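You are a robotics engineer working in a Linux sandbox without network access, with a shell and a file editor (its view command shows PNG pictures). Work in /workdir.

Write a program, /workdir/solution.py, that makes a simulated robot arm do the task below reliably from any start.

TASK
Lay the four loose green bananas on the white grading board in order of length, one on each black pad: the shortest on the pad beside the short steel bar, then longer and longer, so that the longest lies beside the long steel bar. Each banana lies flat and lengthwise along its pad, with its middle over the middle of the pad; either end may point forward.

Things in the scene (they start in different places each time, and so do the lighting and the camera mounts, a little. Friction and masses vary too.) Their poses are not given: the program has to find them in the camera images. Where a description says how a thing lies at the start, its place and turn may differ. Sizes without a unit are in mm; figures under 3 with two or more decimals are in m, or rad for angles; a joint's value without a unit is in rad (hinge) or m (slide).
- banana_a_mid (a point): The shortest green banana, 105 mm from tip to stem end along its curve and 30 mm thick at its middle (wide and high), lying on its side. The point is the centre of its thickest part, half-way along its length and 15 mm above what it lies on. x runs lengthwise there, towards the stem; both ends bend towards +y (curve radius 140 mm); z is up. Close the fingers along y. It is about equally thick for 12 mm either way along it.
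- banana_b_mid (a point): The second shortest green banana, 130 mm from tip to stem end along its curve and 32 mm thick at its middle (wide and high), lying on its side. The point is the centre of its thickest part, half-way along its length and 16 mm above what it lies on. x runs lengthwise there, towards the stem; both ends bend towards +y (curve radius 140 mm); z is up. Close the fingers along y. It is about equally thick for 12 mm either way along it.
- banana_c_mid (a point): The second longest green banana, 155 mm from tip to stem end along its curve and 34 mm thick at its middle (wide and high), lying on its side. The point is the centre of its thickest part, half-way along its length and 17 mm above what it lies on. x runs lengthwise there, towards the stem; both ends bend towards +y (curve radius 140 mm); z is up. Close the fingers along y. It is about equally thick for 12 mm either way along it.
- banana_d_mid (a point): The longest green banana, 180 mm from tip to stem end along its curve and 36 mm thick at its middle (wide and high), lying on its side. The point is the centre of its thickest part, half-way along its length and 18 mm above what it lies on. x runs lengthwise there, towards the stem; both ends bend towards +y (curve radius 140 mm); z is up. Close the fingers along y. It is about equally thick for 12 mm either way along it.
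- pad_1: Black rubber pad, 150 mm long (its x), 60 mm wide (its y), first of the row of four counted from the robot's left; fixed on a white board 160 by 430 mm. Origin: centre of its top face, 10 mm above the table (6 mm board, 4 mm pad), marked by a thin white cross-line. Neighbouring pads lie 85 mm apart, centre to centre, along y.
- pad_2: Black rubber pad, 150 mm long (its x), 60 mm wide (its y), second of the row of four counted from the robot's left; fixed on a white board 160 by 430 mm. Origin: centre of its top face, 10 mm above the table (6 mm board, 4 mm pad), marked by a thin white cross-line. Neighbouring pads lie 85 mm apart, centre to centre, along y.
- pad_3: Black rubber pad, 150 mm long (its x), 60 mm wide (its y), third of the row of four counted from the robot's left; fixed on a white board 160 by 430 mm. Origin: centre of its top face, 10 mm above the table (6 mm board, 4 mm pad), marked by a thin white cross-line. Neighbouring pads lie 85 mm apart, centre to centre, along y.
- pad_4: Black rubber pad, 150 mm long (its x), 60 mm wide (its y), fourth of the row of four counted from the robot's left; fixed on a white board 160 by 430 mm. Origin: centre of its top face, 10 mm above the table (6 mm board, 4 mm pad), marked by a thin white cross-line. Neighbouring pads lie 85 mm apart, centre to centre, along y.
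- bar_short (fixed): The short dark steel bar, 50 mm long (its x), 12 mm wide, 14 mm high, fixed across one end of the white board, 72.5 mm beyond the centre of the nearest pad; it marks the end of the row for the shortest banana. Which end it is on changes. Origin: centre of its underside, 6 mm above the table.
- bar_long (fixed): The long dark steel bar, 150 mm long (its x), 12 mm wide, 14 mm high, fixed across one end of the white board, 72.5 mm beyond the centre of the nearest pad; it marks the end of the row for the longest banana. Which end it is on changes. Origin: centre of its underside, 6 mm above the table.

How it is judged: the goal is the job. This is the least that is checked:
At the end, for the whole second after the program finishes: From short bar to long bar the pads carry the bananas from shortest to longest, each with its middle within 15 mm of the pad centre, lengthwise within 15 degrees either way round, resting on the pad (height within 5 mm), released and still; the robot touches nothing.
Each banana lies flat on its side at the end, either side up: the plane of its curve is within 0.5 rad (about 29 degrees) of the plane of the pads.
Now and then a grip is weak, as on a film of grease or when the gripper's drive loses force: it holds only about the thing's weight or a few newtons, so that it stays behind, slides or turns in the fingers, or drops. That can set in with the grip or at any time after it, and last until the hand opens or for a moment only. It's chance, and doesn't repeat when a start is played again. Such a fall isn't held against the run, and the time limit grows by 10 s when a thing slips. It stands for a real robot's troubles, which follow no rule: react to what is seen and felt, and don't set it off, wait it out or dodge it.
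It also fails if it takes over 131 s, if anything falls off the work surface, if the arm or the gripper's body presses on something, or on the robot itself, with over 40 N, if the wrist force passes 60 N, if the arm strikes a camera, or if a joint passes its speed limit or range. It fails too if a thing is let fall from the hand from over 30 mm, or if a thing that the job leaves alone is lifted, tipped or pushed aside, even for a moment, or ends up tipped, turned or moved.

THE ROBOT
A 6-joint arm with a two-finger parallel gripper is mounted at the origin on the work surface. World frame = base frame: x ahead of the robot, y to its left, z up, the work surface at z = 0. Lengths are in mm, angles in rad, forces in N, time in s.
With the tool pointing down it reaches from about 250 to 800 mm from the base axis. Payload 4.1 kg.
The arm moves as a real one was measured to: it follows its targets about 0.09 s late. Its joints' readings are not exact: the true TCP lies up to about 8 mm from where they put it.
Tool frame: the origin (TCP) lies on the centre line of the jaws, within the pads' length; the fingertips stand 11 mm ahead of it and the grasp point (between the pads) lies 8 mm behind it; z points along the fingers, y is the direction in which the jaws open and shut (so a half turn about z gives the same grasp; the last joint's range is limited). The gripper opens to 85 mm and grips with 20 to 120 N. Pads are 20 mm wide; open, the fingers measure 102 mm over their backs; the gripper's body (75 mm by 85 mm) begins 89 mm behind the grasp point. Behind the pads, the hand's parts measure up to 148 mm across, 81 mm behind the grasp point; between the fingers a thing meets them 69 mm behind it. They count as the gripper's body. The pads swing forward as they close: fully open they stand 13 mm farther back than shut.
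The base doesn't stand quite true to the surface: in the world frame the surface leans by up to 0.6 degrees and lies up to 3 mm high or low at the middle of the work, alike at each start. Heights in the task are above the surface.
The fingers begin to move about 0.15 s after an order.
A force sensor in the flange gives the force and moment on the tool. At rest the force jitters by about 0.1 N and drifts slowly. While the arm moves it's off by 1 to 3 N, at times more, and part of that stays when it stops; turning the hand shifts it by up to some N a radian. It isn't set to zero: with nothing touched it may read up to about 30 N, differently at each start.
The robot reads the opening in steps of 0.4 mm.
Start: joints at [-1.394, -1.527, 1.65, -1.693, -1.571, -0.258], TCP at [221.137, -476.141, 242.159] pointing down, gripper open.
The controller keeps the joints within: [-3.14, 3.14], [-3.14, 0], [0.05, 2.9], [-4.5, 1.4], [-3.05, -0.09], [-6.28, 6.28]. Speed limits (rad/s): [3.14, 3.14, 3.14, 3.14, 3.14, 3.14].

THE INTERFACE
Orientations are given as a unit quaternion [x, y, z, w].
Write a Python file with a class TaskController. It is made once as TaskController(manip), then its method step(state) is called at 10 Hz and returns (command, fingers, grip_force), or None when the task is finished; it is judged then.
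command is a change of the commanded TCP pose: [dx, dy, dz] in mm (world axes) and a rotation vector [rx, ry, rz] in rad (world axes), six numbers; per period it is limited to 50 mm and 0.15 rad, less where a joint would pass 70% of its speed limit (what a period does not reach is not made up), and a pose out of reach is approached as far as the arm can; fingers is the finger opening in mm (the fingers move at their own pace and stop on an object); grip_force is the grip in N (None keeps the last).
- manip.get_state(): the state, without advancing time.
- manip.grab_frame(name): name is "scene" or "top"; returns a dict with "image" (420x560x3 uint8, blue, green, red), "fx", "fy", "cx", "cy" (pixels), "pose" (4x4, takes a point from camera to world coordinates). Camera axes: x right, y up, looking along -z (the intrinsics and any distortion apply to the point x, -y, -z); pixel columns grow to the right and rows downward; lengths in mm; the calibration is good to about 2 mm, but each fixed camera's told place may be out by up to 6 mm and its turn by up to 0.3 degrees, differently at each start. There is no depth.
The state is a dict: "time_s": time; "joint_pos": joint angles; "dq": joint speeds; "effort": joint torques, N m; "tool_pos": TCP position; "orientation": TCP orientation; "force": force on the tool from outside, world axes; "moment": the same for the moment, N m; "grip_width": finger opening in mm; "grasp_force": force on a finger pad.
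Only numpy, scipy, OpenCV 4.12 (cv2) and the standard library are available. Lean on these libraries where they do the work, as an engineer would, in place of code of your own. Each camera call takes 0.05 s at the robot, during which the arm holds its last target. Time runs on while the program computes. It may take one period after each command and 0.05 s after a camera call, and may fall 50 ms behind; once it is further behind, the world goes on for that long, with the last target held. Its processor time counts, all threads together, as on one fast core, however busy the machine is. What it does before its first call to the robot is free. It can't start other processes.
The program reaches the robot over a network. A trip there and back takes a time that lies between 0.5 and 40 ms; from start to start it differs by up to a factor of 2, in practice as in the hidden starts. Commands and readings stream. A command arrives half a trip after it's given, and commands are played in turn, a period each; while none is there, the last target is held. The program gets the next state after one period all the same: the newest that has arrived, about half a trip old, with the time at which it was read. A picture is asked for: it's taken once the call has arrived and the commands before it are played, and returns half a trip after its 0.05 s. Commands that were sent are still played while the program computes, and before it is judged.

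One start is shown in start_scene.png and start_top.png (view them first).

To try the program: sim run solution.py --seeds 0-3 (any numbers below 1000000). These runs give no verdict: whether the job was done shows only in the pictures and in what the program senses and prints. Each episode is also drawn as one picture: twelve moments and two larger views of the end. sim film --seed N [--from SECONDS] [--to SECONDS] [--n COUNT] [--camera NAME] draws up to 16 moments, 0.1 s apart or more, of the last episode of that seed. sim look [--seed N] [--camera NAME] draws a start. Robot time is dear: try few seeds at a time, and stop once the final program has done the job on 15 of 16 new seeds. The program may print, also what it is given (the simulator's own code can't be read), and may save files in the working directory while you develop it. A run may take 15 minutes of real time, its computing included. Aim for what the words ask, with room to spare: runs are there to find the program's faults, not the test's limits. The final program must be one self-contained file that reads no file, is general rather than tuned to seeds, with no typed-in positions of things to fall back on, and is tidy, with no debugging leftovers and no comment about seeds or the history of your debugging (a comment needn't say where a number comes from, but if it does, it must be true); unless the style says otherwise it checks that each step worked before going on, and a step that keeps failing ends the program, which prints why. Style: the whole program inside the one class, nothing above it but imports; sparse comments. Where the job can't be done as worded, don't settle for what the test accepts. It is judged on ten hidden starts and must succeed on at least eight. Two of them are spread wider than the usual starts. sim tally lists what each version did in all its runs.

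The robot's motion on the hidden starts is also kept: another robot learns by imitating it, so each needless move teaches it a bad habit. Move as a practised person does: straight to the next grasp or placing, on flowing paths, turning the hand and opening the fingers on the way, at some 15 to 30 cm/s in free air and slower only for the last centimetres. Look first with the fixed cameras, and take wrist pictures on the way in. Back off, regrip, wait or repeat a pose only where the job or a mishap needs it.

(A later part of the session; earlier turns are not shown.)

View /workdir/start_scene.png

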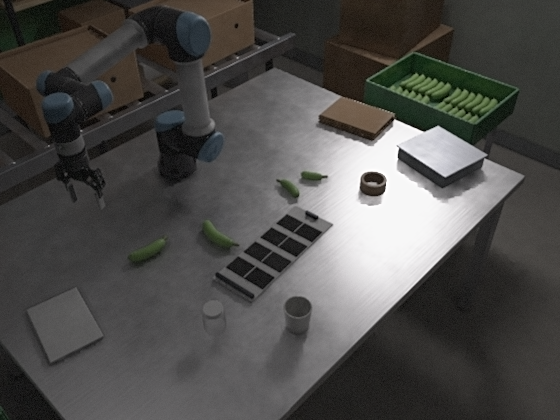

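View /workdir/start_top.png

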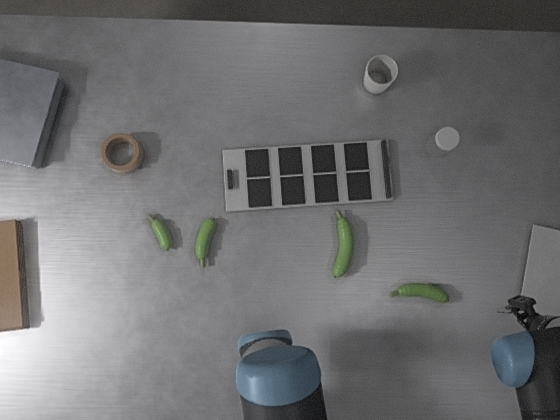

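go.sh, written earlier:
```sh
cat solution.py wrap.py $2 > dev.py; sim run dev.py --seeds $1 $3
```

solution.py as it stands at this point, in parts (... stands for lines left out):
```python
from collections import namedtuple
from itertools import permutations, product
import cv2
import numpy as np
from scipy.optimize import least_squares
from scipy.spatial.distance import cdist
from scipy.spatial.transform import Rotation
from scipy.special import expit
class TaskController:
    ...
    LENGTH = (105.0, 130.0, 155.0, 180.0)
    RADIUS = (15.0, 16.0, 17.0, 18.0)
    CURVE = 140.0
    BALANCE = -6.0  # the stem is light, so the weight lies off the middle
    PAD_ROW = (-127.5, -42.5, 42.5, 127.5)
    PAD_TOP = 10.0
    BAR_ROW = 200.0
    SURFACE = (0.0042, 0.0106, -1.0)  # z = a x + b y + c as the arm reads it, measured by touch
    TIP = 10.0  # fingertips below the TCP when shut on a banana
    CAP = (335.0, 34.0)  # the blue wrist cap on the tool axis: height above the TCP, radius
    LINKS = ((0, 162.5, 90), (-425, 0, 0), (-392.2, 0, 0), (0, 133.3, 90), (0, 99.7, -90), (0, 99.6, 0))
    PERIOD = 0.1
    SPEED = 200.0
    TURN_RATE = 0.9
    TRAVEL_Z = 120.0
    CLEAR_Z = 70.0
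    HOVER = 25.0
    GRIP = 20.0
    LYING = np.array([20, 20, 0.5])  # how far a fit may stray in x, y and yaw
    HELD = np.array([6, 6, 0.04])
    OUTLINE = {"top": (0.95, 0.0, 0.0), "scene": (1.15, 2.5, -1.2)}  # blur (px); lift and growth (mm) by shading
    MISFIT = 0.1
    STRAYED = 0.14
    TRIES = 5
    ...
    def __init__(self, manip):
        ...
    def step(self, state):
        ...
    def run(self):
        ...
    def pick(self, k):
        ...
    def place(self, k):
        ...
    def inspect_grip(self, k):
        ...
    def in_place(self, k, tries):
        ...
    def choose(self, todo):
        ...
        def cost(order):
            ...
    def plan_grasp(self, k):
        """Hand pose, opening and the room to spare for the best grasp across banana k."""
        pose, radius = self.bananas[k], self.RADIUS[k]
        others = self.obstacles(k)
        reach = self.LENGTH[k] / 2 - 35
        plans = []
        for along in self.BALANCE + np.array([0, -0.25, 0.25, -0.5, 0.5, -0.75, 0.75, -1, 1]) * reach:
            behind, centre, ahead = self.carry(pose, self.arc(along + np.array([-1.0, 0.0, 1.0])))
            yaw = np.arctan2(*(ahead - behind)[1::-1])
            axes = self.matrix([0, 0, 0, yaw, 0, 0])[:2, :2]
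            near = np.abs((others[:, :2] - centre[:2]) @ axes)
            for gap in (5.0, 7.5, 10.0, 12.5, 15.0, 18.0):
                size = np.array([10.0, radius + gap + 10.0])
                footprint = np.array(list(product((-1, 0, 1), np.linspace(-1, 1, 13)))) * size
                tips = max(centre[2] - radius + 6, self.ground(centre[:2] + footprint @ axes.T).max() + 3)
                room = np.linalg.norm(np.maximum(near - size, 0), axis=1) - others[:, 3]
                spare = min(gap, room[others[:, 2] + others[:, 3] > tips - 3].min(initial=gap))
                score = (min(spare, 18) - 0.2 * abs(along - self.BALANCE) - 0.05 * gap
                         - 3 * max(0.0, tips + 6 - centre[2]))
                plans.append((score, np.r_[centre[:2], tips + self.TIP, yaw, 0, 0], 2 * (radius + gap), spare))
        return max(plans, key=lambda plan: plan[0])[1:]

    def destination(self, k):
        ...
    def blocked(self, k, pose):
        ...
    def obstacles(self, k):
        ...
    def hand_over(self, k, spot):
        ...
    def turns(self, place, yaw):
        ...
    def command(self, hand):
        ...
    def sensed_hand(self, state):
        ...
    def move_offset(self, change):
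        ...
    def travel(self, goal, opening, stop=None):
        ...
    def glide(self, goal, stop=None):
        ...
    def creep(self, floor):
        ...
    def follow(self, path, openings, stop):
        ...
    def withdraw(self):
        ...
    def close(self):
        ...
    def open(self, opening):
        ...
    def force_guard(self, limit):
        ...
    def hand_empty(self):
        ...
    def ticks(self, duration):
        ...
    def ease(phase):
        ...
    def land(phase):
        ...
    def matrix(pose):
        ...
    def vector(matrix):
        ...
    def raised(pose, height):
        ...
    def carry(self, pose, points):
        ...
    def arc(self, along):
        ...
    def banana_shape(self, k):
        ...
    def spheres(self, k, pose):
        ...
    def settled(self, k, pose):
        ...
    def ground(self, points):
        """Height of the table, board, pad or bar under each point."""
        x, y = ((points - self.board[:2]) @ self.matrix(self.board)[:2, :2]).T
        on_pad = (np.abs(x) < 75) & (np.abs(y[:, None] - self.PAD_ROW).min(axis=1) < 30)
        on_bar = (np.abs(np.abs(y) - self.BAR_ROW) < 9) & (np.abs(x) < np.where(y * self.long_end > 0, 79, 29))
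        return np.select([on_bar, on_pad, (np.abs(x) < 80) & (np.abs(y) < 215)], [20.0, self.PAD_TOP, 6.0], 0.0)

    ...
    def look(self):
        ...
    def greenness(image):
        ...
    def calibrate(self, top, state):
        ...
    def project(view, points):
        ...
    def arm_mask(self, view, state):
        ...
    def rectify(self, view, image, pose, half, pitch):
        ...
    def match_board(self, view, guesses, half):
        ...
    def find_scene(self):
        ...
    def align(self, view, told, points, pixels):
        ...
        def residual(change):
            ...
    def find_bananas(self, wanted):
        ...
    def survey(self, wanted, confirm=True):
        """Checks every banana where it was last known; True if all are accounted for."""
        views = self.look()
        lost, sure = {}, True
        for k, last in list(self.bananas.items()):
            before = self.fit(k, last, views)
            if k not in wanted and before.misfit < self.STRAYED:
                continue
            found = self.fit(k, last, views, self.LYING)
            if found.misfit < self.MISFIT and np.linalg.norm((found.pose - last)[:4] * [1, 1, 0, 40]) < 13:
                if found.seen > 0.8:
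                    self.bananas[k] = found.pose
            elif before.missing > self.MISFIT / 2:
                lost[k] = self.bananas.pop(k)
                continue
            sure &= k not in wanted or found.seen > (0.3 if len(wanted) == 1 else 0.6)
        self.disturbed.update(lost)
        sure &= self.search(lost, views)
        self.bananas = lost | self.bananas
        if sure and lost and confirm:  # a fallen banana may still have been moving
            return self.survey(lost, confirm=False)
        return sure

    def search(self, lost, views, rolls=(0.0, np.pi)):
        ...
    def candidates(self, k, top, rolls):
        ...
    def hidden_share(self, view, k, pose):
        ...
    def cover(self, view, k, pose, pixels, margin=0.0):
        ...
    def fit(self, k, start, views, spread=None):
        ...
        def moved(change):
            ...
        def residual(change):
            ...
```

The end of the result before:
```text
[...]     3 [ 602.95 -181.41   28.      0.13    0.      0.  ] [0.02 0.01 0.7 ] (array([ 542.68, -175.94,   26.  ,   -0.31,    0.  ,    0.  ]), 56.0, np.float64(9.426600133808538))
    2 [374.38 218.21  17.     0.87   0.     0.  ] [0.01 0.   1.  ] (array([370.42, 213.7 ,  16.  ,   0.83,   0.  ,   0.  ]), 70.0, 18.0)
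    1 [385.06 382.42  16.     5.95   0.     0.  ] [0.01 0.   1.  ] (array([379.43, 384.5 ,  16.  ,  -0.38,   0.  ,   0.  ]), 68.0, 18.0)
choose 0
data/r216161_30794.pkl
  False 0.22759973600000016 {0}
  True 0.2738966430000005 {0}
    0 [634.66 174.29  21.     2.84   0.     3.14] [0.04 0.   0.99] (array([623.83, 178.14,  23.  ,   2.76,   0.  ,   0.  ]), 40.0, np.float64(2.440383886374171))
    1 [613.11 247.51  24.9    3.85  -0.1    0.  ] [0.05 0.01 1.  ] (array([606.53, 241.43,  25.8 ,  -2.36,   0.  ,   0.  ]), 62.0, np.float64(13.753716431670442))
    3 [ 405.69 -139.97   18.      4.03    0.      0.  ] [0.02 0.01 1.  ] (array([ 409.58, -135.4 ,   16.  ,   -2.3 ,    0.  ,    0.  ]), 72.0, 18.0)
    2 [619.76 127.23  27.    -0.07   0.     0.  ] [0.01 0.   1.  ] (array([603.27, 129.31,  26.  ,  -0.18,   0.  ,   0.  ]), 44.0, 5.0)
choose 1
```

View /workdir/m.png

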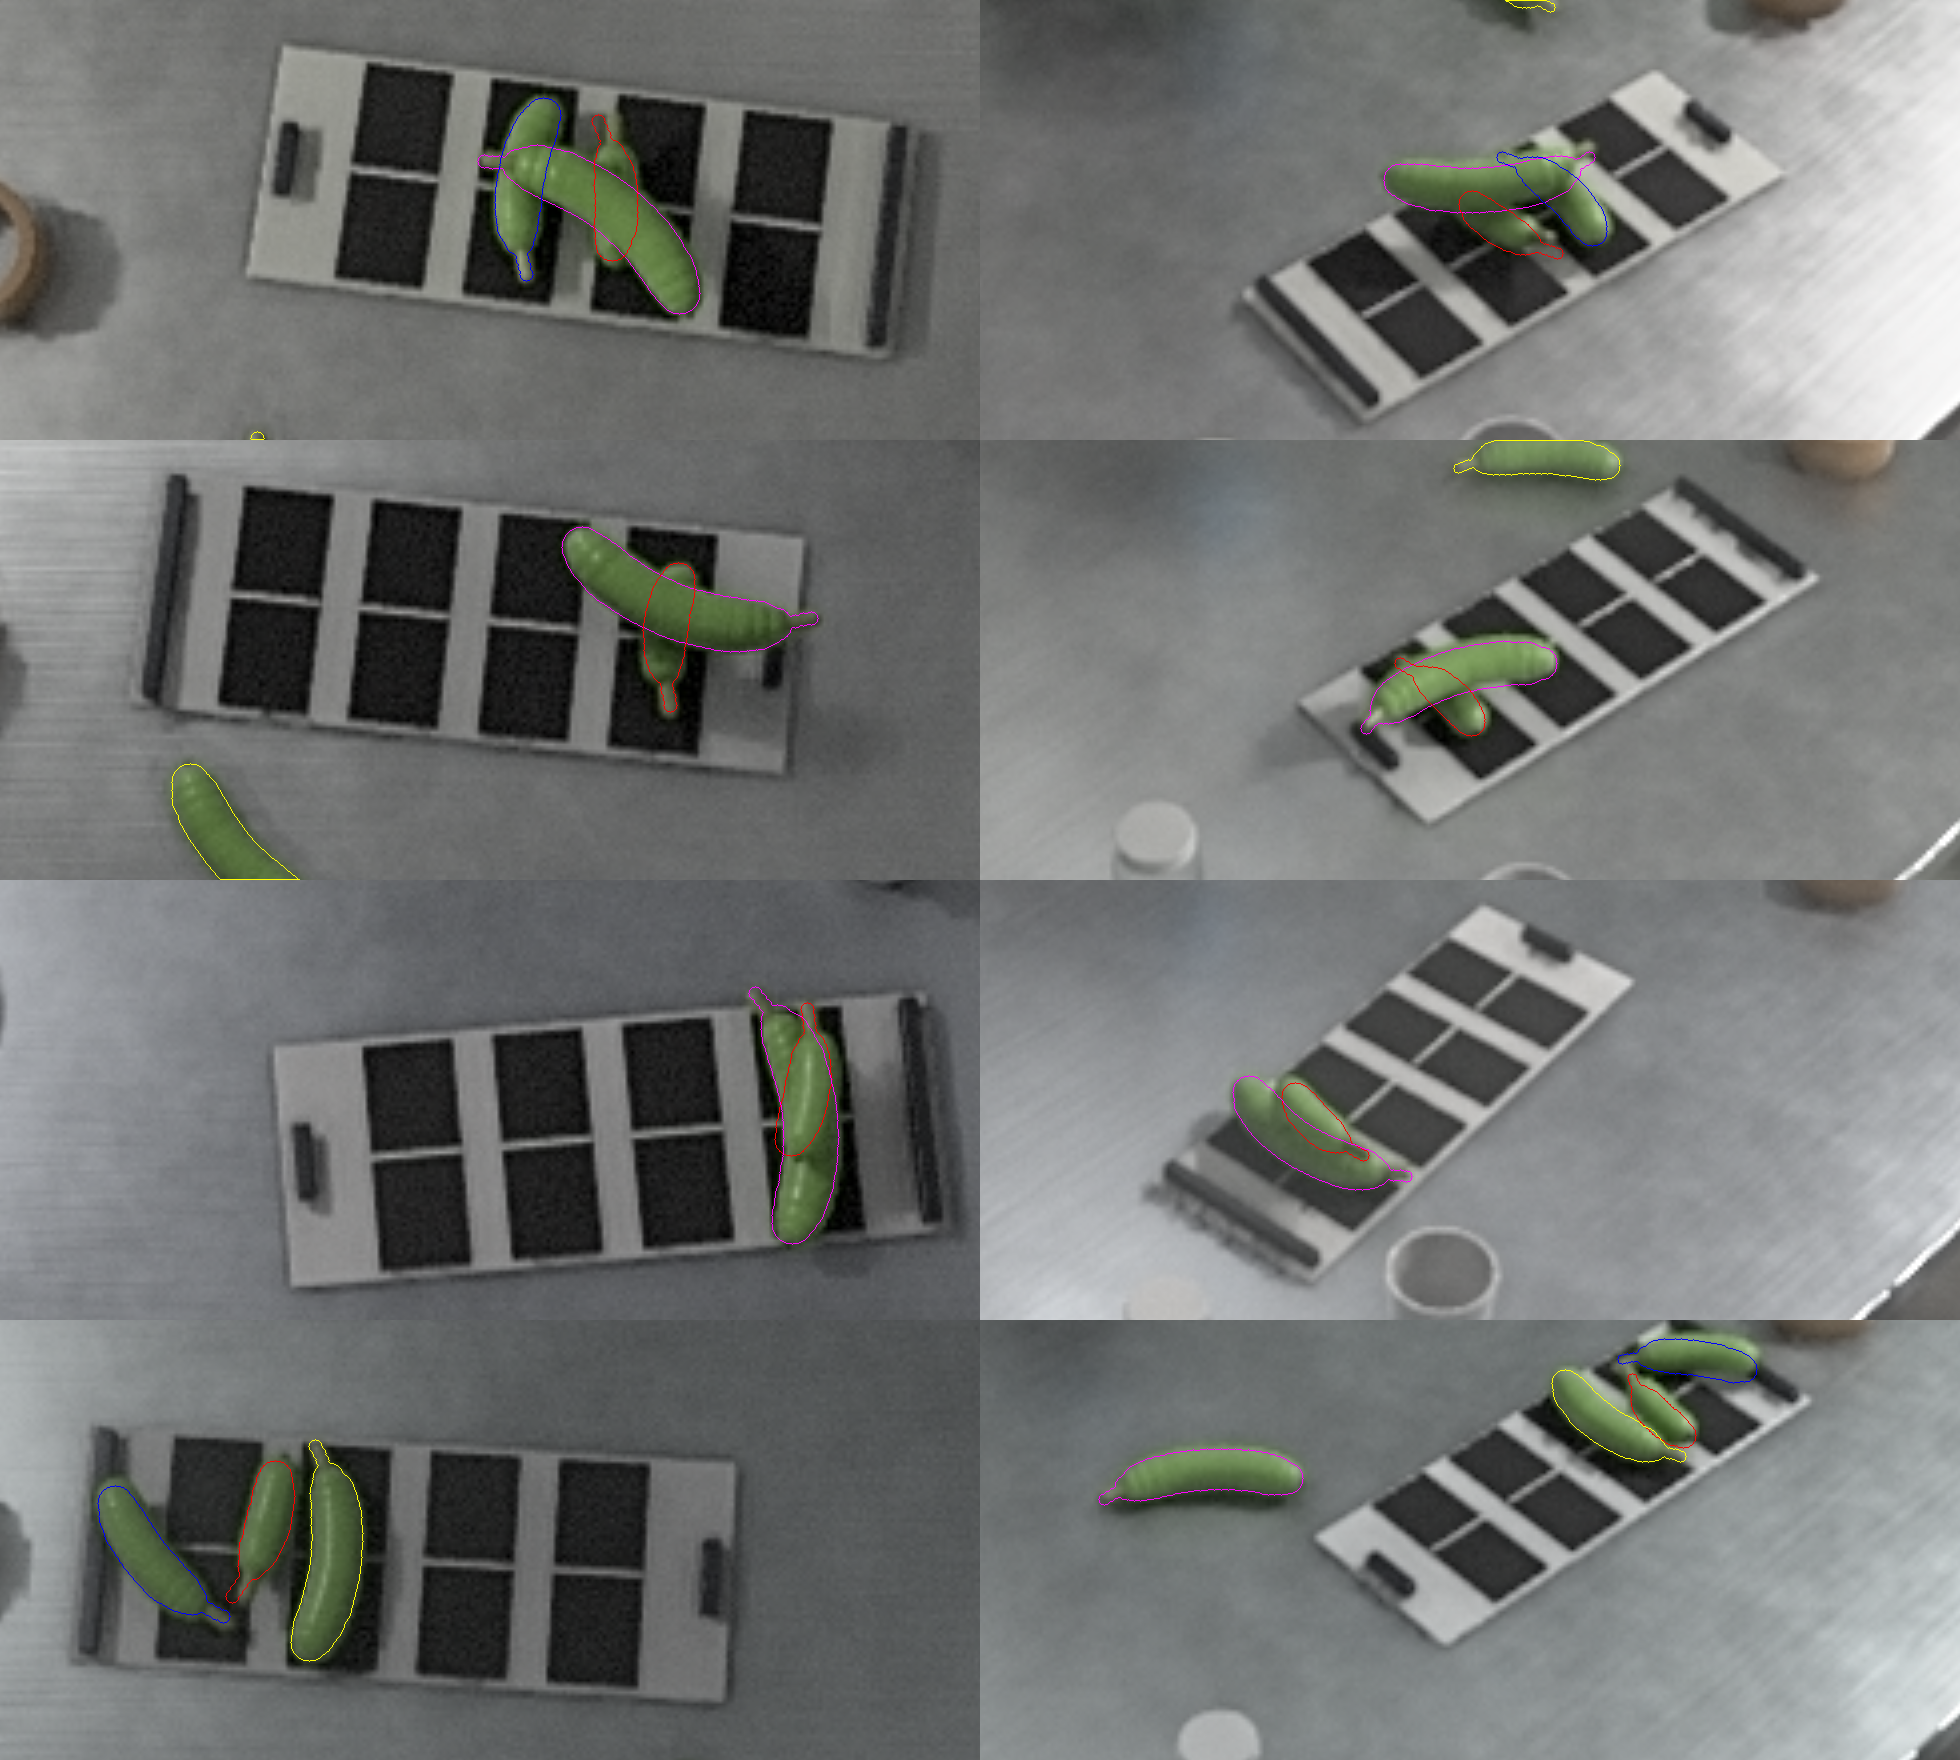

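```bash
cd /workdir; python3 - <<'E'
s=open('solution.py').read()
def rep(a,b):
    global s
    assert s.count(a)==1,a
    s=s.replace(a,b)
def between(a,b,new):
    global s
    i=s.index(a);j=s.index(b,i);s=s[:i]+new+s[j:]
between("                tips = max(centre[2]","                score =",'''                room = np.linalg.norm(np.maximum(near - size, 0), axis=1) - others[:, 3]
                tips = max(centre[2] - radius + 6, self.ground(centre[:2] + footprint @ axes.T).max() + 3,
                           tops[under & (room < 8)].max(initial=0) + 3)
                spare = room[~under].min(initial=gap)
''')
rep("            for gap in (5.0","            under = tops < centre[2] - 5\n            for gap in (5.0")
rep("        reach = self.LENGTH","        tops = others[:, 2] + others[:, 3]\n        reach = self.LENGTH")
rep("self.BAR_ROW) < 9) & (np.abs(x) < np.where(y * self.long_end > 0, 79, 29))","self.BAR_ROW) < 12) & (np.abs(x) < np.where(y * self.long_end > 0, 81, 31))")
rep('''            sure &= k not in wanted or found.seen > (0.3 if len(wanted) == 1 else 0.6)
''','''            if k in wanted and found.seen < (0.3 if len(wanted) == 1 else 0.8):
                sure &= min(self.hidden_share(view, k, last) for view in views) < 0.2
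''')
open('solution.py','w').write(s)
E
sh go.sh 11-14 x2.py | cut -c1-230
```

```text
seed 11: ran (51.93 s, 1.29 s of it while the program computed)
  peaks (forces smoothed over 0.04 s; joint_speed as a share of its limit): {'wrist_N': 16.69, 'joint_speed': 0.49}
  printed:
    id 216295_3665
    0.0 pick 1 [ 414.56 -332.14   16.      2.91    0.      0.  ] open 68 spare 18.0 z 16.0
    3.5  grip 31.2 20.5  [ 6.34 -7.2 ]
    6.5   hover [-2.   -1.19] 0.018 0.55 doubt 5.0 [ 8.88 -5.1 ] grip 31.2 20.2
    7.9   creep True 4.0 above floor
    8.2  survey True 3:0.01/0.00/1.0 2:0.01/0.00/1.0 1:0.03/0.00/0.6 1:0.03/0.00/0.6 0:0.01/0.00/1.0 (1, [0.0, 0.0, 0.0])
    8.2 pick 0 [447.44 339.7   15.     0.94   0.     0.  ] open 66 spare 18.0 z 16.0
    11.8  grip 29.3 19.7  [ 8.85 -5.26]
    11.8 INJECT [647.25 -20.32  52.    -0.11]
    The 105 mm banana was dropped on purpose; looking again.
    15.8  survey False 3:0.02/0.00/1.0 3:0.02/0.00/1.0 2:0.01/0.00/1.0 2:0.01/0.00/1.0 1:0.20/0.00/1.0 1:0.20/0.00/1.0 0:0.61/0.60/1.0 0:0.61/0.60/1.0 (0, [-214.5, 238.3, 62.0]) (1, [0.0, 0.0, 0.0]) (2, [-224.6, 265.0, -13.9]) (3,
    18.8  survey True 0:0.04/0.00/1.0 0:0.04/0.00/1.0 3:0.01/0.00/1.0 2:0.02/0.00/1.0 1:0.02/0.00/1.0 (0, [-20.8, -144.6, 11.1])
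    18.8  survey True 0:0.04/0.00/1.0 0:0.04/0.00/1.0 3:0.01/0.00/1.0 2:0.02/0.00/1.0 1:0.02/0.00/1.0 (0, [-20.8, -144.6, 11.1]) (1, [-1.3, 0.2, -0.1]) (2, [-224.3, 265.0, -14.0]) (3, [-175.6, -20.4, 81.1])
    18.8 pick 3 [ 450.31 -171.39   18.      1.27    0.      0.  ] open 72 spare 18.0 z 16.0
    21.8  grip 35.4 20.4  [ 8.3  -5.32]
    21.8 INJECT [636.83 -41.4   52.    -2.21]
    The 180 mm banana was dropped on purpose; looking again.
    24.9  survey False 0:0.72/0.00/1.0 0:0.53/0.00/1.0 3:0.67/0.67/1.0 3:0.66/0.66/0.9 2:0.01/0.00/1.0 2:0.01/0.00/1.0 1:0.29/0.00/1.0 1:0.24/0.00/1.0 (0, [-20.8, -144.6, 11.1]) (1, [-1.3, 0.2, -0.1]) (2, [-224.2, 264.8, -13.9]) (
    27.9  survey True 3:0.03/0.00/0.5 3:0.03/0.00/0.5 0:0.07/0.01/0.5 2:0.02/0.00/1.0 1:0.03/0.00/0.6 (3, [4.3, 112.0, 60.9])
    27.9  survey True 3:0.03/0.00/0.5 3:0.03/0.00/0.5 0:0.07/0.01/0.5 2:0.02/0.00/1.0 1:0.03/0.00/0.6 (0, [-20.8, -144.6, 11.1]) (1, [-1.3, 0.2, -0.1]) (2, [-224.3, 265.0, -14.1]) (3, [4.3, 112.0, 60.9])
    27.9 pick 3 [630.28 -39.06  53.8    0.92   0.     0.  ] open 72 spare 18.0 z 53.0
    31.7  grip 36.2 22.1  [ 8.12 -5.4 ]
    33.6   hover [-5.6   5.86] 0.012 0.58 doubt 10.0 [ 7.92 -9.32] grip 36.2 21.6
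    35.5   creep False 0.0 above floor
    35.9  survey True 3:0.02/0.00/0.6 3:0.01/0.00/0.6 0:0.04/0.00/1.0 2:0.02/0.00/1.0 1:0.02/0.00/1.0 (3, [0.0, 0.0, 0.0])
    35.9 pick 0 [641.14 -43.21  25.     0.05   0.     3.14] open 50 spare 10.0 z 26.0
    38.5  grip 28.9 21.1  [ 8.34 -7.74]
    40.1   hover [-0.84  0.36] 0.021 0.50 doubt 10.0 [ 8.32 -6.98] grip 28.9 20.9
    41.7   creep True 4.3 above floor
    42.0  survey True 3:0.04/0.01/1.0 0:0.03/0.01/0.6 0:0.03/0.01/0.6 2:0.02/0.00/1.0 1:0.02/0.00/1.0 (0, [0.0, 0.0, 0.0])
    42.0 pick 2 [413.69 198.12  17.     5.9    0.     0.  ] open 70 spare 18.0 z 16.0
    45.1  grip 33.1 21.1  [ 8.97 -7.03]
    47.8   hover [ 0.82 -1.13] 0.014 0.58 doubt 4.1 [ 8.47 -7.33] grip 33.1 20.6
    49.1   creep True 4.6 above floor
    49.4  survey True 3:0.03/0.01/1.0 0:0.05/0.01/1.0 2:0.02/0.00/0.7 2:0.02/0.00/0.7 1:0.02/0.00/0.9 (2, [0.0, 0.0, 0.0])
    50.5  survey True 3:0.03/0.01/1.0 3:0.02/0.00/1.0 0:0.05/0.01/1.0 0:0.05/0.01/1.0 2:0.02/0.00/1.0 2:0.02/0.00/1.0 1:0.02/0.00/1.0 1:0.02/0.00/1.0 (0, [-0.0, -0.5, 1.7]) (1, [-1.8, 0.8, -0.6]) (2, [0.4, -1.2, 1.8]) (3, [3.0, -2
    Done: all four bananas are seen on their pads.
seed 12: ran (53.34 s, 1.86 s of it while the program computed)
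  peaks (forces smoothed over 0.04 s; joint_speed as a share of its limit): {'wrist_N': 20.28, 'joint_speed': 0.51}
  printed:
    id 216295_3666
    0.0 pick 0 [ 511.99 -208.5    15.      2.71    0.      0.  ] open 66 spare 18.0 z 16.0
    4.2  grip 29.3 20.1  [  2.37 -11.14]
    6.0   hover [2.41 0.58] 0.063 0.50 doubt 2.0 [ 2.78 -9.53] grip 29.3 19.8
    7.1   creep True 4.4 above floor
    7.4  survey True 3:0.02/0.00/1.0 2:0.02/0.00/1.0 1:0.03/0.00/1.0 0:0.02/0.00/0.6 0:0.01/0.00/0.6 (0, [0.0, 0.0, 0.0])
    7.4 pick 3 [451.48 -85.51  18.     4.48   0.     0.  ] open 72 spare 18.0 z 16.0
    10.8  grip 35.0 20.7  [ 3.02 -9.53]
    10.8 INJECT [ 653.82 -101.08   52.      1.26]
    The 180 mm banana was dropped on purpose; looking again.
    13.8  survey False 3:0.76/0.76/1.0 3:0.71/0.71/0.9 2:0.02/0.00/1.0 2:0.02/0.00/1.0 1:0.03/0.00/1.0 1:0.03/0.00/1.0 0:0.73/0.00/1.0 0:0.54/0.01/1.1 (0, [0.0, 0.0, 0.0]) (1, [-256.6, 421.8, -57.7]) (2, [-167.4, 102.2, -51.2]) (3
    16.8  survey True 3:0.02/0.01/0.7 3:0.02/0.01/0.7 2:0.02/0.00/1.0 1:0.03/0.00/1.0 0:0.04/0.00/0.4 (3, [-20.1, -260.3, -76.5])
    16.8  survey True 3:0.02/0.01/0.7 3:0.02/0.01/0.7 2:0.02/0.00/1.0 1:0.03/0.00/1.0 0:0.04/0.00/0.4 (0, [0.0, 0.0, 0.0]) (1, [-256.5, 421.9, -57.7]) (2, [-167.4, 102.2, -51.1]) (3, [-20.1, -260.3, -76.5])
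    16.8 pick 3 [651.81 -98.91  53.93   4.37   0.     0.  ] open 72 spare 18.0 z 53.0
    20.9  grip 35.4 20.7  [ 2.51 -9.16]
    23.1   hover [-2.51  2.24] 0.068 0.71 doubt 10.0 [ 1.74 -8.92] grip 35.4 20.4
    25.0   creep False 0.0 above floor
    25.3  survey True 3:0.09/0.01/0.7 3:0.08/0.01/0.7 2:0.02/0.00/1.0 1:0.02/0.00/1.0 0:0.02/0.00/1.0 (3, [0.0, 0.0, 0.0])
    25.3 pick 2 [495.79 179.04  17.     3.93   0.     0.  ] open 70 spare 18.0 z 16.0
    28.2  grip 33.1 20.8  [ 2.2  -8.58]
    28.2 INJECT [678.28 128.81  52.     0.76]
    The 155 mm banana was dropped on purpose; looking again.
    31.1  survey False 3:0.28/0.00/1.0 3:0.27/0.00/1.0 2:0.73/0.73/1.0 2:0.73/0.73/1.0 1:0.02/0.00/1.0 1:0.02/0.00/1.0 0:0.02/0.00/1.0 0:0.01/0.00/1.0 (0, [-2.2, 1.2, -0.7]) (1, [-256.8, 421.6, -57.8]) (2, [-167.4, 102.2, -51.1]) 
    33.9  survey True 2:0.06/0.02/0.6 2:0.06/0.02/0.6 3:0.02/0.01/0.6 1:0.03/0.00/1.0 0:0.02/0.00/1.0 (2, [13.4, 44.6, -55.9])
    33.9  survey True 2:0.06/0.02/0.6 2:0.06/0.02/0.6 3:0.02/0.01/0.6 1:0.03/0.00/1.0 0:0.02/0.00/1.0 (0, [-1.9, 1.2, -0.2]) (1, [-256.3, 421.9, -57.8]) (2, [13.4, 44.6, -55.9]) (3, [0.0, 0.0, 0.0])
    33.9 pick 2 [676.61 121.36  42.77   4.01   0.41   0.  ] open 70 spare 18.0 z 59.0
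    37.8  grip 42.0 21.3  [ 1.64 -8.32]
    39.4   hover [-5.47 -0.69] 0.093 0.52 doubt 16.5 [ 2.32 -6.92] grip 42.0 21.1
    41.9   creep True 34.5 above floor
    42.1  survey True 2:0.21/0.07/0.7 2:0.03/0.02/0.7 3:0.02/0.01/0.7 1:0.02/0.00/1.0 0:0.02/0.00/1.0 (2, [0.0, 0.0, 0.0])
    42.1 pick 1 [398.15 414.13  16.     4.05   0.     0.  ] open 68 spare 18.0 z 16.0
    46.0  grip 31.2 20.1  [ 2.83 -7.5 ]
    49.4   hover [1.38 1.23] 0.017 0.58 doubt 2.0 [ 3.05 -9.47] grip 31.2 19.8
    50.5   creep True 4.3 above floor
    50.8  survey True 2:0.23/0.01/0.7 2:0.01/0.00/0.9 3:0.02/0.01/1.0 1:0.05/0.00/0.6 1:0.04/0.00/0.6 0:0.02/0.00/1.0 (1, [0.0, 0.0, 0.0])
    51.9  survey True 2:0.17/0.03/0.9 2:0.01/0.00/1.0 3:0.02/0.01/1.0 3:0.01/0.01/1.0 1:0.01/0.00/1.0 1:0.01/0.00/1.0 0:0.02/0.00/1.0 0:0.02/0.00/1.0 (0, [-2.9, 1.8, -2.1]) (1, [0.0, 0.0, -1.3]) (2, [0.0, 0.0, 0.0]) (3, [-0.7, -0.
    Done: all four bananas are seen on their pads.
seed 13: ran (62.27 s, 2.0 s of it while the program computed)
  peaks (forces smoothed over 0.04 s; joint_speed as a share of its limit): {'wrist_N': 22.08, 'joint_speed': 0.48}
  printed:
    id 216295_3669
    0.0 pick 2 [ 421.22 -357.3    17.      5.03    0.      0.  ] open 70 spare 18.0 z 16.0
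    3.6  grip 33.1 20.9  [ -4.55 -10.46]
    7.1   hover [-3.87 -0.68] 0.015 0.59 doubt 3.8 [-4.46 -7.93] grip 33.1 20.6
    8.4   creep True 4.2 above floor
    8.7  survey True 3:0.03/0.00/1.0 2:0.02/0.01/0.6 2:0.01/0.00/0.5 1:0.02/0.00/1.0 0:0.06/0.00/1.0 (2, [0.0, 0.0, -0.0])
    8.7 pick 1 [429.36 202.39  16.     3.85   0.     0.  ] open 68 spare 18.0 z 16.0
    11.5  grip 31.2 19.9  [-3.94 -8.08]
    11.5 INJECT [614.62 246.05  52.     0.83]
    The 130 mm banana was dropped on purpose; looking again.
    14.4  survey False 3:0.02/0.01/1.0 3:0.02/0.01/1.0 2:0.01/0.00/1.0 2:0.01/0.00/1.0 1:0.66/0.66/1.0 1:0.52/0.52/0.9 0:0.03/0.00/1.0 0:0.03/0.00/1.0 (0, [-143.4, 71.3, 75.7]) (1, [-184.9, 159.8, -44.6]) (2, [-2.3, -0.0, -0.4]) (
    16.7  survey True 1:0.05/0.01/1.0 1:0.04/0.01/1.0 3:0.02/0.01/1.0 2:0.00/0.00/1.0 0:0.02/0.00/1.0 (1, [-1.1, 204.8, -45.0])
    16.7  survey True 1:0.05/0.01/1.0 1:0.04/0.01/1.0 3:0.02/0.01/1.0 2:0.00/0.00/1.0 0:0.02/0.00/1.0 (0, [-143.6, 71.7, 74.6]) (1, [-1.1, 204.8, -45.0]) (2, [-1.0, 0.0, 0.4]) (3, [-221.1, -352.1, -55.0])
    16.7 pick 0 [464.38  29.52  15.     1.77   0.     0.  ] open 66 spare 18.0 z 16.0
    20.3  grip 29.3 19.7  [-3.94 -8.08]
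    20.3 INJECT [618.33 156.97  52.     2.46]
    The 105 mm banana was dropped on purpose; looking again.
    23.3  survey False 1:0.24/0.02/1.0 1:0.22/0.01/1.0 3:0.02/0.01/1.0 3:0.02/0.01/1.0 2:0.30/0.00/1.0 2:0.23/0.00/1.1 0:0.47/0.47/1.0 0:0.45/0.45/0.9 (0, [-143.6, 71.7, 74.6]) (1, [-1.1, 204.8, -45.0]) (2, [-1.0, 0.0, 0.4]) (3, [
    25.9  survey True 0:0.05/0.00/1.0 0:0.04/0.00/1.0 1:0.05/0.01/1.0 3:0.02/0.01/1.0 2:0.01/0.00/1.0 (0, [24.0, 213.0, 1.9])
    25.9  survey True 0:0.05/0.00/1.0 0:0.04/0.00/1.0 1:0.05/0.01/1.0 3:0.02/0.01/1.0 2:0.01/0.00/1.0 (0, [24.0, 213.0, 1.9]) (1, [-1.1, 204.8, -45.0]) (2, [-1.0, 0.0, 0.4]) (3, [-221.0, -352.1, -55.1])
    25.9 pick 1 [613.17 247.4   25.37   3.85  -0.1    0.  ] open 62 spare 15.0 z 27.0
    29.2  grip 31.6 21.3  [-5.32 -8.24]
    31.0   hover [-7.08  6.27] 0.033 0.65 doubt 10.0 [ -3.51 -12.98] grip 31.6 20.7
    33.0   creep True 5.0 above floor
    33.3  survey True 0:0.04/0.01/1.0 1:0.05/0.00/0.7 1:0.01/0.00/0.8 3:0.03/0.01/1.0 2:0.01/0.00/0.8 (1, [0.0, 0.0, 0.0])
    33.3 pick 0 [632.01 170.81  21.     3.04   0.     3.14] open 40 spare -4.9 z 23.0
    36.0   creep True 29.4 above floor
    36.0  grip 40.0 3.7 could not be reached [ -6.48 -10.42]
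    The 105 mm banana could not be reached; looking again.
    36.8  survey True 0:0.06/0.01/0.7 0:0.02/0.00/0.8 1:0.05/0.01/1.0 1:0.01/0.00/1.0 3:0.02/0.01/1.0 3:0.02/0.01/1.0 2:0.01/0.00/0.9 2:0.01/0.00/0.9 (0, [17.8, 218.5, 2.4]) (1, [6.5, -4.6, 1.8]) (2, [-0.2, 0.6, 1.3]) (3, [-221.1,
    36.8 pick 0 [625.76 176.31  21.     3.03   0.     3.14] open 40 spare -0.1 z 23.0
    41.4   creep False 0.0 above floor
    41.8  grip 28.9 21.8  [ -6.62 -10.62]
    43.8   hover [5.66 0.25] 0.021 0.60 doubt 10.0 [ -3.87 -11.57] grip 28.9 21.6
    45.7   creep False 0.0 above floor
    46.0  survey True 0:0.04/0.00/0.7 0:0.01/0.00/0.7 1:0.01/0.00/0.9 3:0.04/0.00/1.0 2:0.01/0.00/1.0 (0, [0.0, 0.0, -0.0])
    46.0 pick 3 [ 405.72 -140.13   18.      4.03    0.      0.  ] open 72 spare 18.0 z 16.0
    49.0  grip 35.4 20.0  [ -3.83 -11.64]
    52.0   hover [-7.07 -3.65] 0.031 0.71 doubt 8.5 [-7.   -7.39] grip 35.0 22.8
    53.2   creep True 7.4 above floor
    53.5  survey True 0:0.10/0.03/1.0 1:0.03/0.00/1.0 3:0.04/0.01/0.7 3:0.03/0.01/0.7 2:0.01/0.00/1.0 (3, [0.0, 0.0, 0.0])
    54.6  survey True 0:0.10/0.03/1.0 0:0.03/0.00/1.0 1:0.02/0.00/1.0 1:0.02/0.00/1.0 3:0.02/0.01/1.0 3:0.01/0.01/1.0 2:0.01/0.00/1.0 2:0.01/0.00/1.0 (0, [5.9, -4.2, 0.2]) (1, [7.4, -5.7, 3.2]) (2, [-1.3, 0.4, -0.1]) (3, [-1.1, -1
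    54.6 pick 1 [621.69  36.87  26.     3.01   0.     0.  ] open 68 spare 18.0 z 26.0
    57.0  grip 31.6 20.3  [-6.91 -8.79]
    58.1   hover [ 1.66 -0.85] 0.023 0.62 doubt 3.1 [-3.84 -8.73] grip 31.6 19.9
    59.3   creep True 4.6 above floor
    59.6  survey True 0:0.03/0.00/1.0 1:0.03/0.00/0.6 1:0.03/0.00/0.6 3:0.02/0.01/1.0 2:0.01/0.00/0.8 (1, [0.0, 0.0, 0.0])
    60.7  survey True 0:0.03/0.00/1.0 0:0.03/0.00/1.0 1:0.02/0.00/1.0 1:0.01/0.00/1.0 3:0.02/0.01/1.0 3:0.01/0.01/1.0 2:0.01/0.00/0.9 2:0.01/0.00/0.9 (0, [5.2, -3.5, 2.3]) (1, [1.1, -1.0, -1.7]) (2, [-1.2, 0.6, 0.1]) (3, [-2.4, -0
    Done: all four bananas are seen on their pads.
seed 14: ran (50.78 s, 1.61 s of it while the program computed)
  peaks (forces smoothed over 0.04 s; joint_speed as a share of its limit): {'wrist_N': 26.62, 'joint_speed': 0.48}
  printed:
    id 216294_3667
    0.0 pick 3 [ 566.98 -377.26   18.      0.64    0.      0.  ] open 72 spare 18.0 z 16.0
    4.1  grip 35.4 20.9  [  1.81 -14.67]
    6.0   hover [-2.18 -0.64] 0.010 0.54 doubt 2.9 [  3.67 -12.92] grip 35.4 20.5
    7.3   creep True 4.0 above floor
    7.6  survey True 3:0.01/0.01/0.6 3:0.01/0.01/0.6 2:0.01/0.00/1.0 1:0.01/0.00/1.0 0:0.01/0.00/1.0 (3, [0.0, 0.0, 0.0])
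    7.6 pick 0 [ 405.86 -230.28   15.      5.72    0.      0.  ] open 66 spare 18.0 z 16.0
    10.4  grip 29.3 19.9  [  3.9  -13.45]
    10.4 INJECT [ 615.24 -180.47   52.     -3.2 ]
    The 105 mm banana was dropped on purpose; looking again.
    13.5  survey False 3:0.16/0.02/1.0 3:0.14/0.01/0.9 2:0.01/0.00/1.0 2:0.01/0.00/1.0 1:0.01/0.00/1.0 1:0.01/0.00/1.0 0:0.47/0.47/1.0 0:0.47/0.47/1.0 (0, [-166.7, -300.9, -38.8]) (1, [-196.9, 396.4, -25.3]) (2, [-216.8, 316.6, 43
    16.0  survey True 0:0.04/0.00/0.4 0:0.04/0.00/0.4 3:0.03/0.01/0.7 2:0.01/0.00/1.0 1:0.01/0.00/1.0 (0, [35.7, -245.2, -8.8])
    16.0  survey True 0:0.04/0.00/0.4 0:0.04/0.00/0.4 3:0.03/0.01/0.7 2:0.01/0.00/1.0 1:0.01/0.00/1.0 (0, [35.7, -245.2, -8.8]) (1, [-196.8, 396.3, -25.3]) (2, [-216.8, 316.6, 43.7]) (3, [3.0, 0.2, -0.8])
    16.0 pick 0 [ 608.19 -174.59   56.16   -0.04   -0.04    0.  ] open 66 spare 18.0 z 59.0
    19.3  grip 29.3 20.6  [  3.56 -13.33]
    21.2   hover [ 2.43 -1.42] 0.025 0.54 doubt 12.2 [  5.29 -10.32] grip 30.0 4.5
    22.9   creep True 8.2 above floor
    23.2  survey True 0:0.02/0.00/0.6 0:0.01/0.00/0.6 3:0.01/0.01/1.0 2:0.01/0.00/1.0 1:0.01/0.00/1.0 (0, [0.0, 0.0, 0.0])
    23.2 pick 1 [385.03 382.45  16.     5.95   0.     0.  ] open 68 spare 18.0 z 16.0
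    26.7  grip 31.2 21.0  [  5.52 -10.9 ]
    26.7 INJECT [ 547.62 -231.86   52.     -3.28]
    The 130 mm banana was dropped on purpose; looking again.
    31.9  survey False 0:0.02/0.00/1.0 0:0.02/0.00/1.0 3:0.06/0.01/1.0 3:0.06/0.00/1.0 2:0.01/0.00/1.0 2:0.01/0.00/1.0 1:0.70/0.70/1.0 1:0.70/0.70/1.0 (0, [-0.4, 0.4, 1.8]) (1, [-196.8, 396.3, -25.3]) (2, [-216.8, 316.6, 43.6]) (3
    34.0  survey True 1:0.04/0.02/1.0 1:0.03/0.02/1.0 0:0.02/0.00/1.0 3:0.01/0.01/1.0 2:0.01/0.00/1.0 (1, [-45.4, -217.7, 6.2])
    34.0  survey True 1:0.04/0.02/1.0 1:0.03/0.02/1.0 0:0.02/0.00/1.0 3:0.01/0.01/1.0 2:0.01/0.00/1.0 (0, [-0.5, 0.4, 1.9]) (1, [-45.4, -217.7, 6.2]) (2, [-216.8, 316.5, 43.7]) (3, [1.8, -0.0, -0.0])
    34.0 pick 1 [ 536.45 -231.59   22.      0.22    0.      0.  ] open 62 spare 14.9 z 22.0
    37.1  grip 32.3 21.1  [  3.02 -12.98]
    39.1   hover [-4.73  5.77] 0.035 0.73 doubt 10.0 [  4.55 -14.69] grip 32.3 20.5
    40.3   creep True 9.2 above floor
    40.6  survey True 1:0.03/0.01/0.8 1:0.01/0.00/0.9 0:0.01/0.00/0.9 3:0.01/0.01/1.0 2:0.01/0.00/1.0 (1, [7.6, -2.2, -1.1])
    40.6 pick 2 [374.38 218.14  17.     0.87   0.     0.  ] open 70 spare 18.0 z 16.0
    43.9  grip 33.1 20.0  [  5.29 -13.58]
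    46.7   hover [ 2.98 -1.39] 0.046 0.59 doubt 4.6 [  3.32 -13.46] grip 33.1 19.5
    48.0   creep True 4.6 above floor
    48.3  survey True 1:0.01/0.00/0.9 0:0.02/0.00/1.0 3:0.01/0.01/1.0 2:0.04/0.00/0.6 2:0.04/0.00/0.6 (2, [0.0, 0.0, 0.0])
    49.3  survey True 1:0.01/0.00/1.0 1:0.01/0.00/1.0 0:0.02/0.00/1.0 0:0.02/0.00/1.0 3:0.02/0.01/1.0 3:0.01/0.01/1.0 2:0.02/0.00/1.0 2:0.01/0.00/1.0 (0, [-0.4, 0.3, 2.0]) (1, [8.1, -3.2, -1.1]) (2, [3.4, -0.2, 0.2]) (3, [2.8, 1.4
    Done: all four bananas are seen on their pads.
seed 11 drawn, picture: /workdir/pics/film_29_11.png
seed 12 drawn, picture: /workdir/pics/film_29_12.png
seed 13 drawn, picture: /workdir/pics/film_29_13.png
seed 14 drawn, picture: /workdir/pics/film_29_14.png
4 run
```

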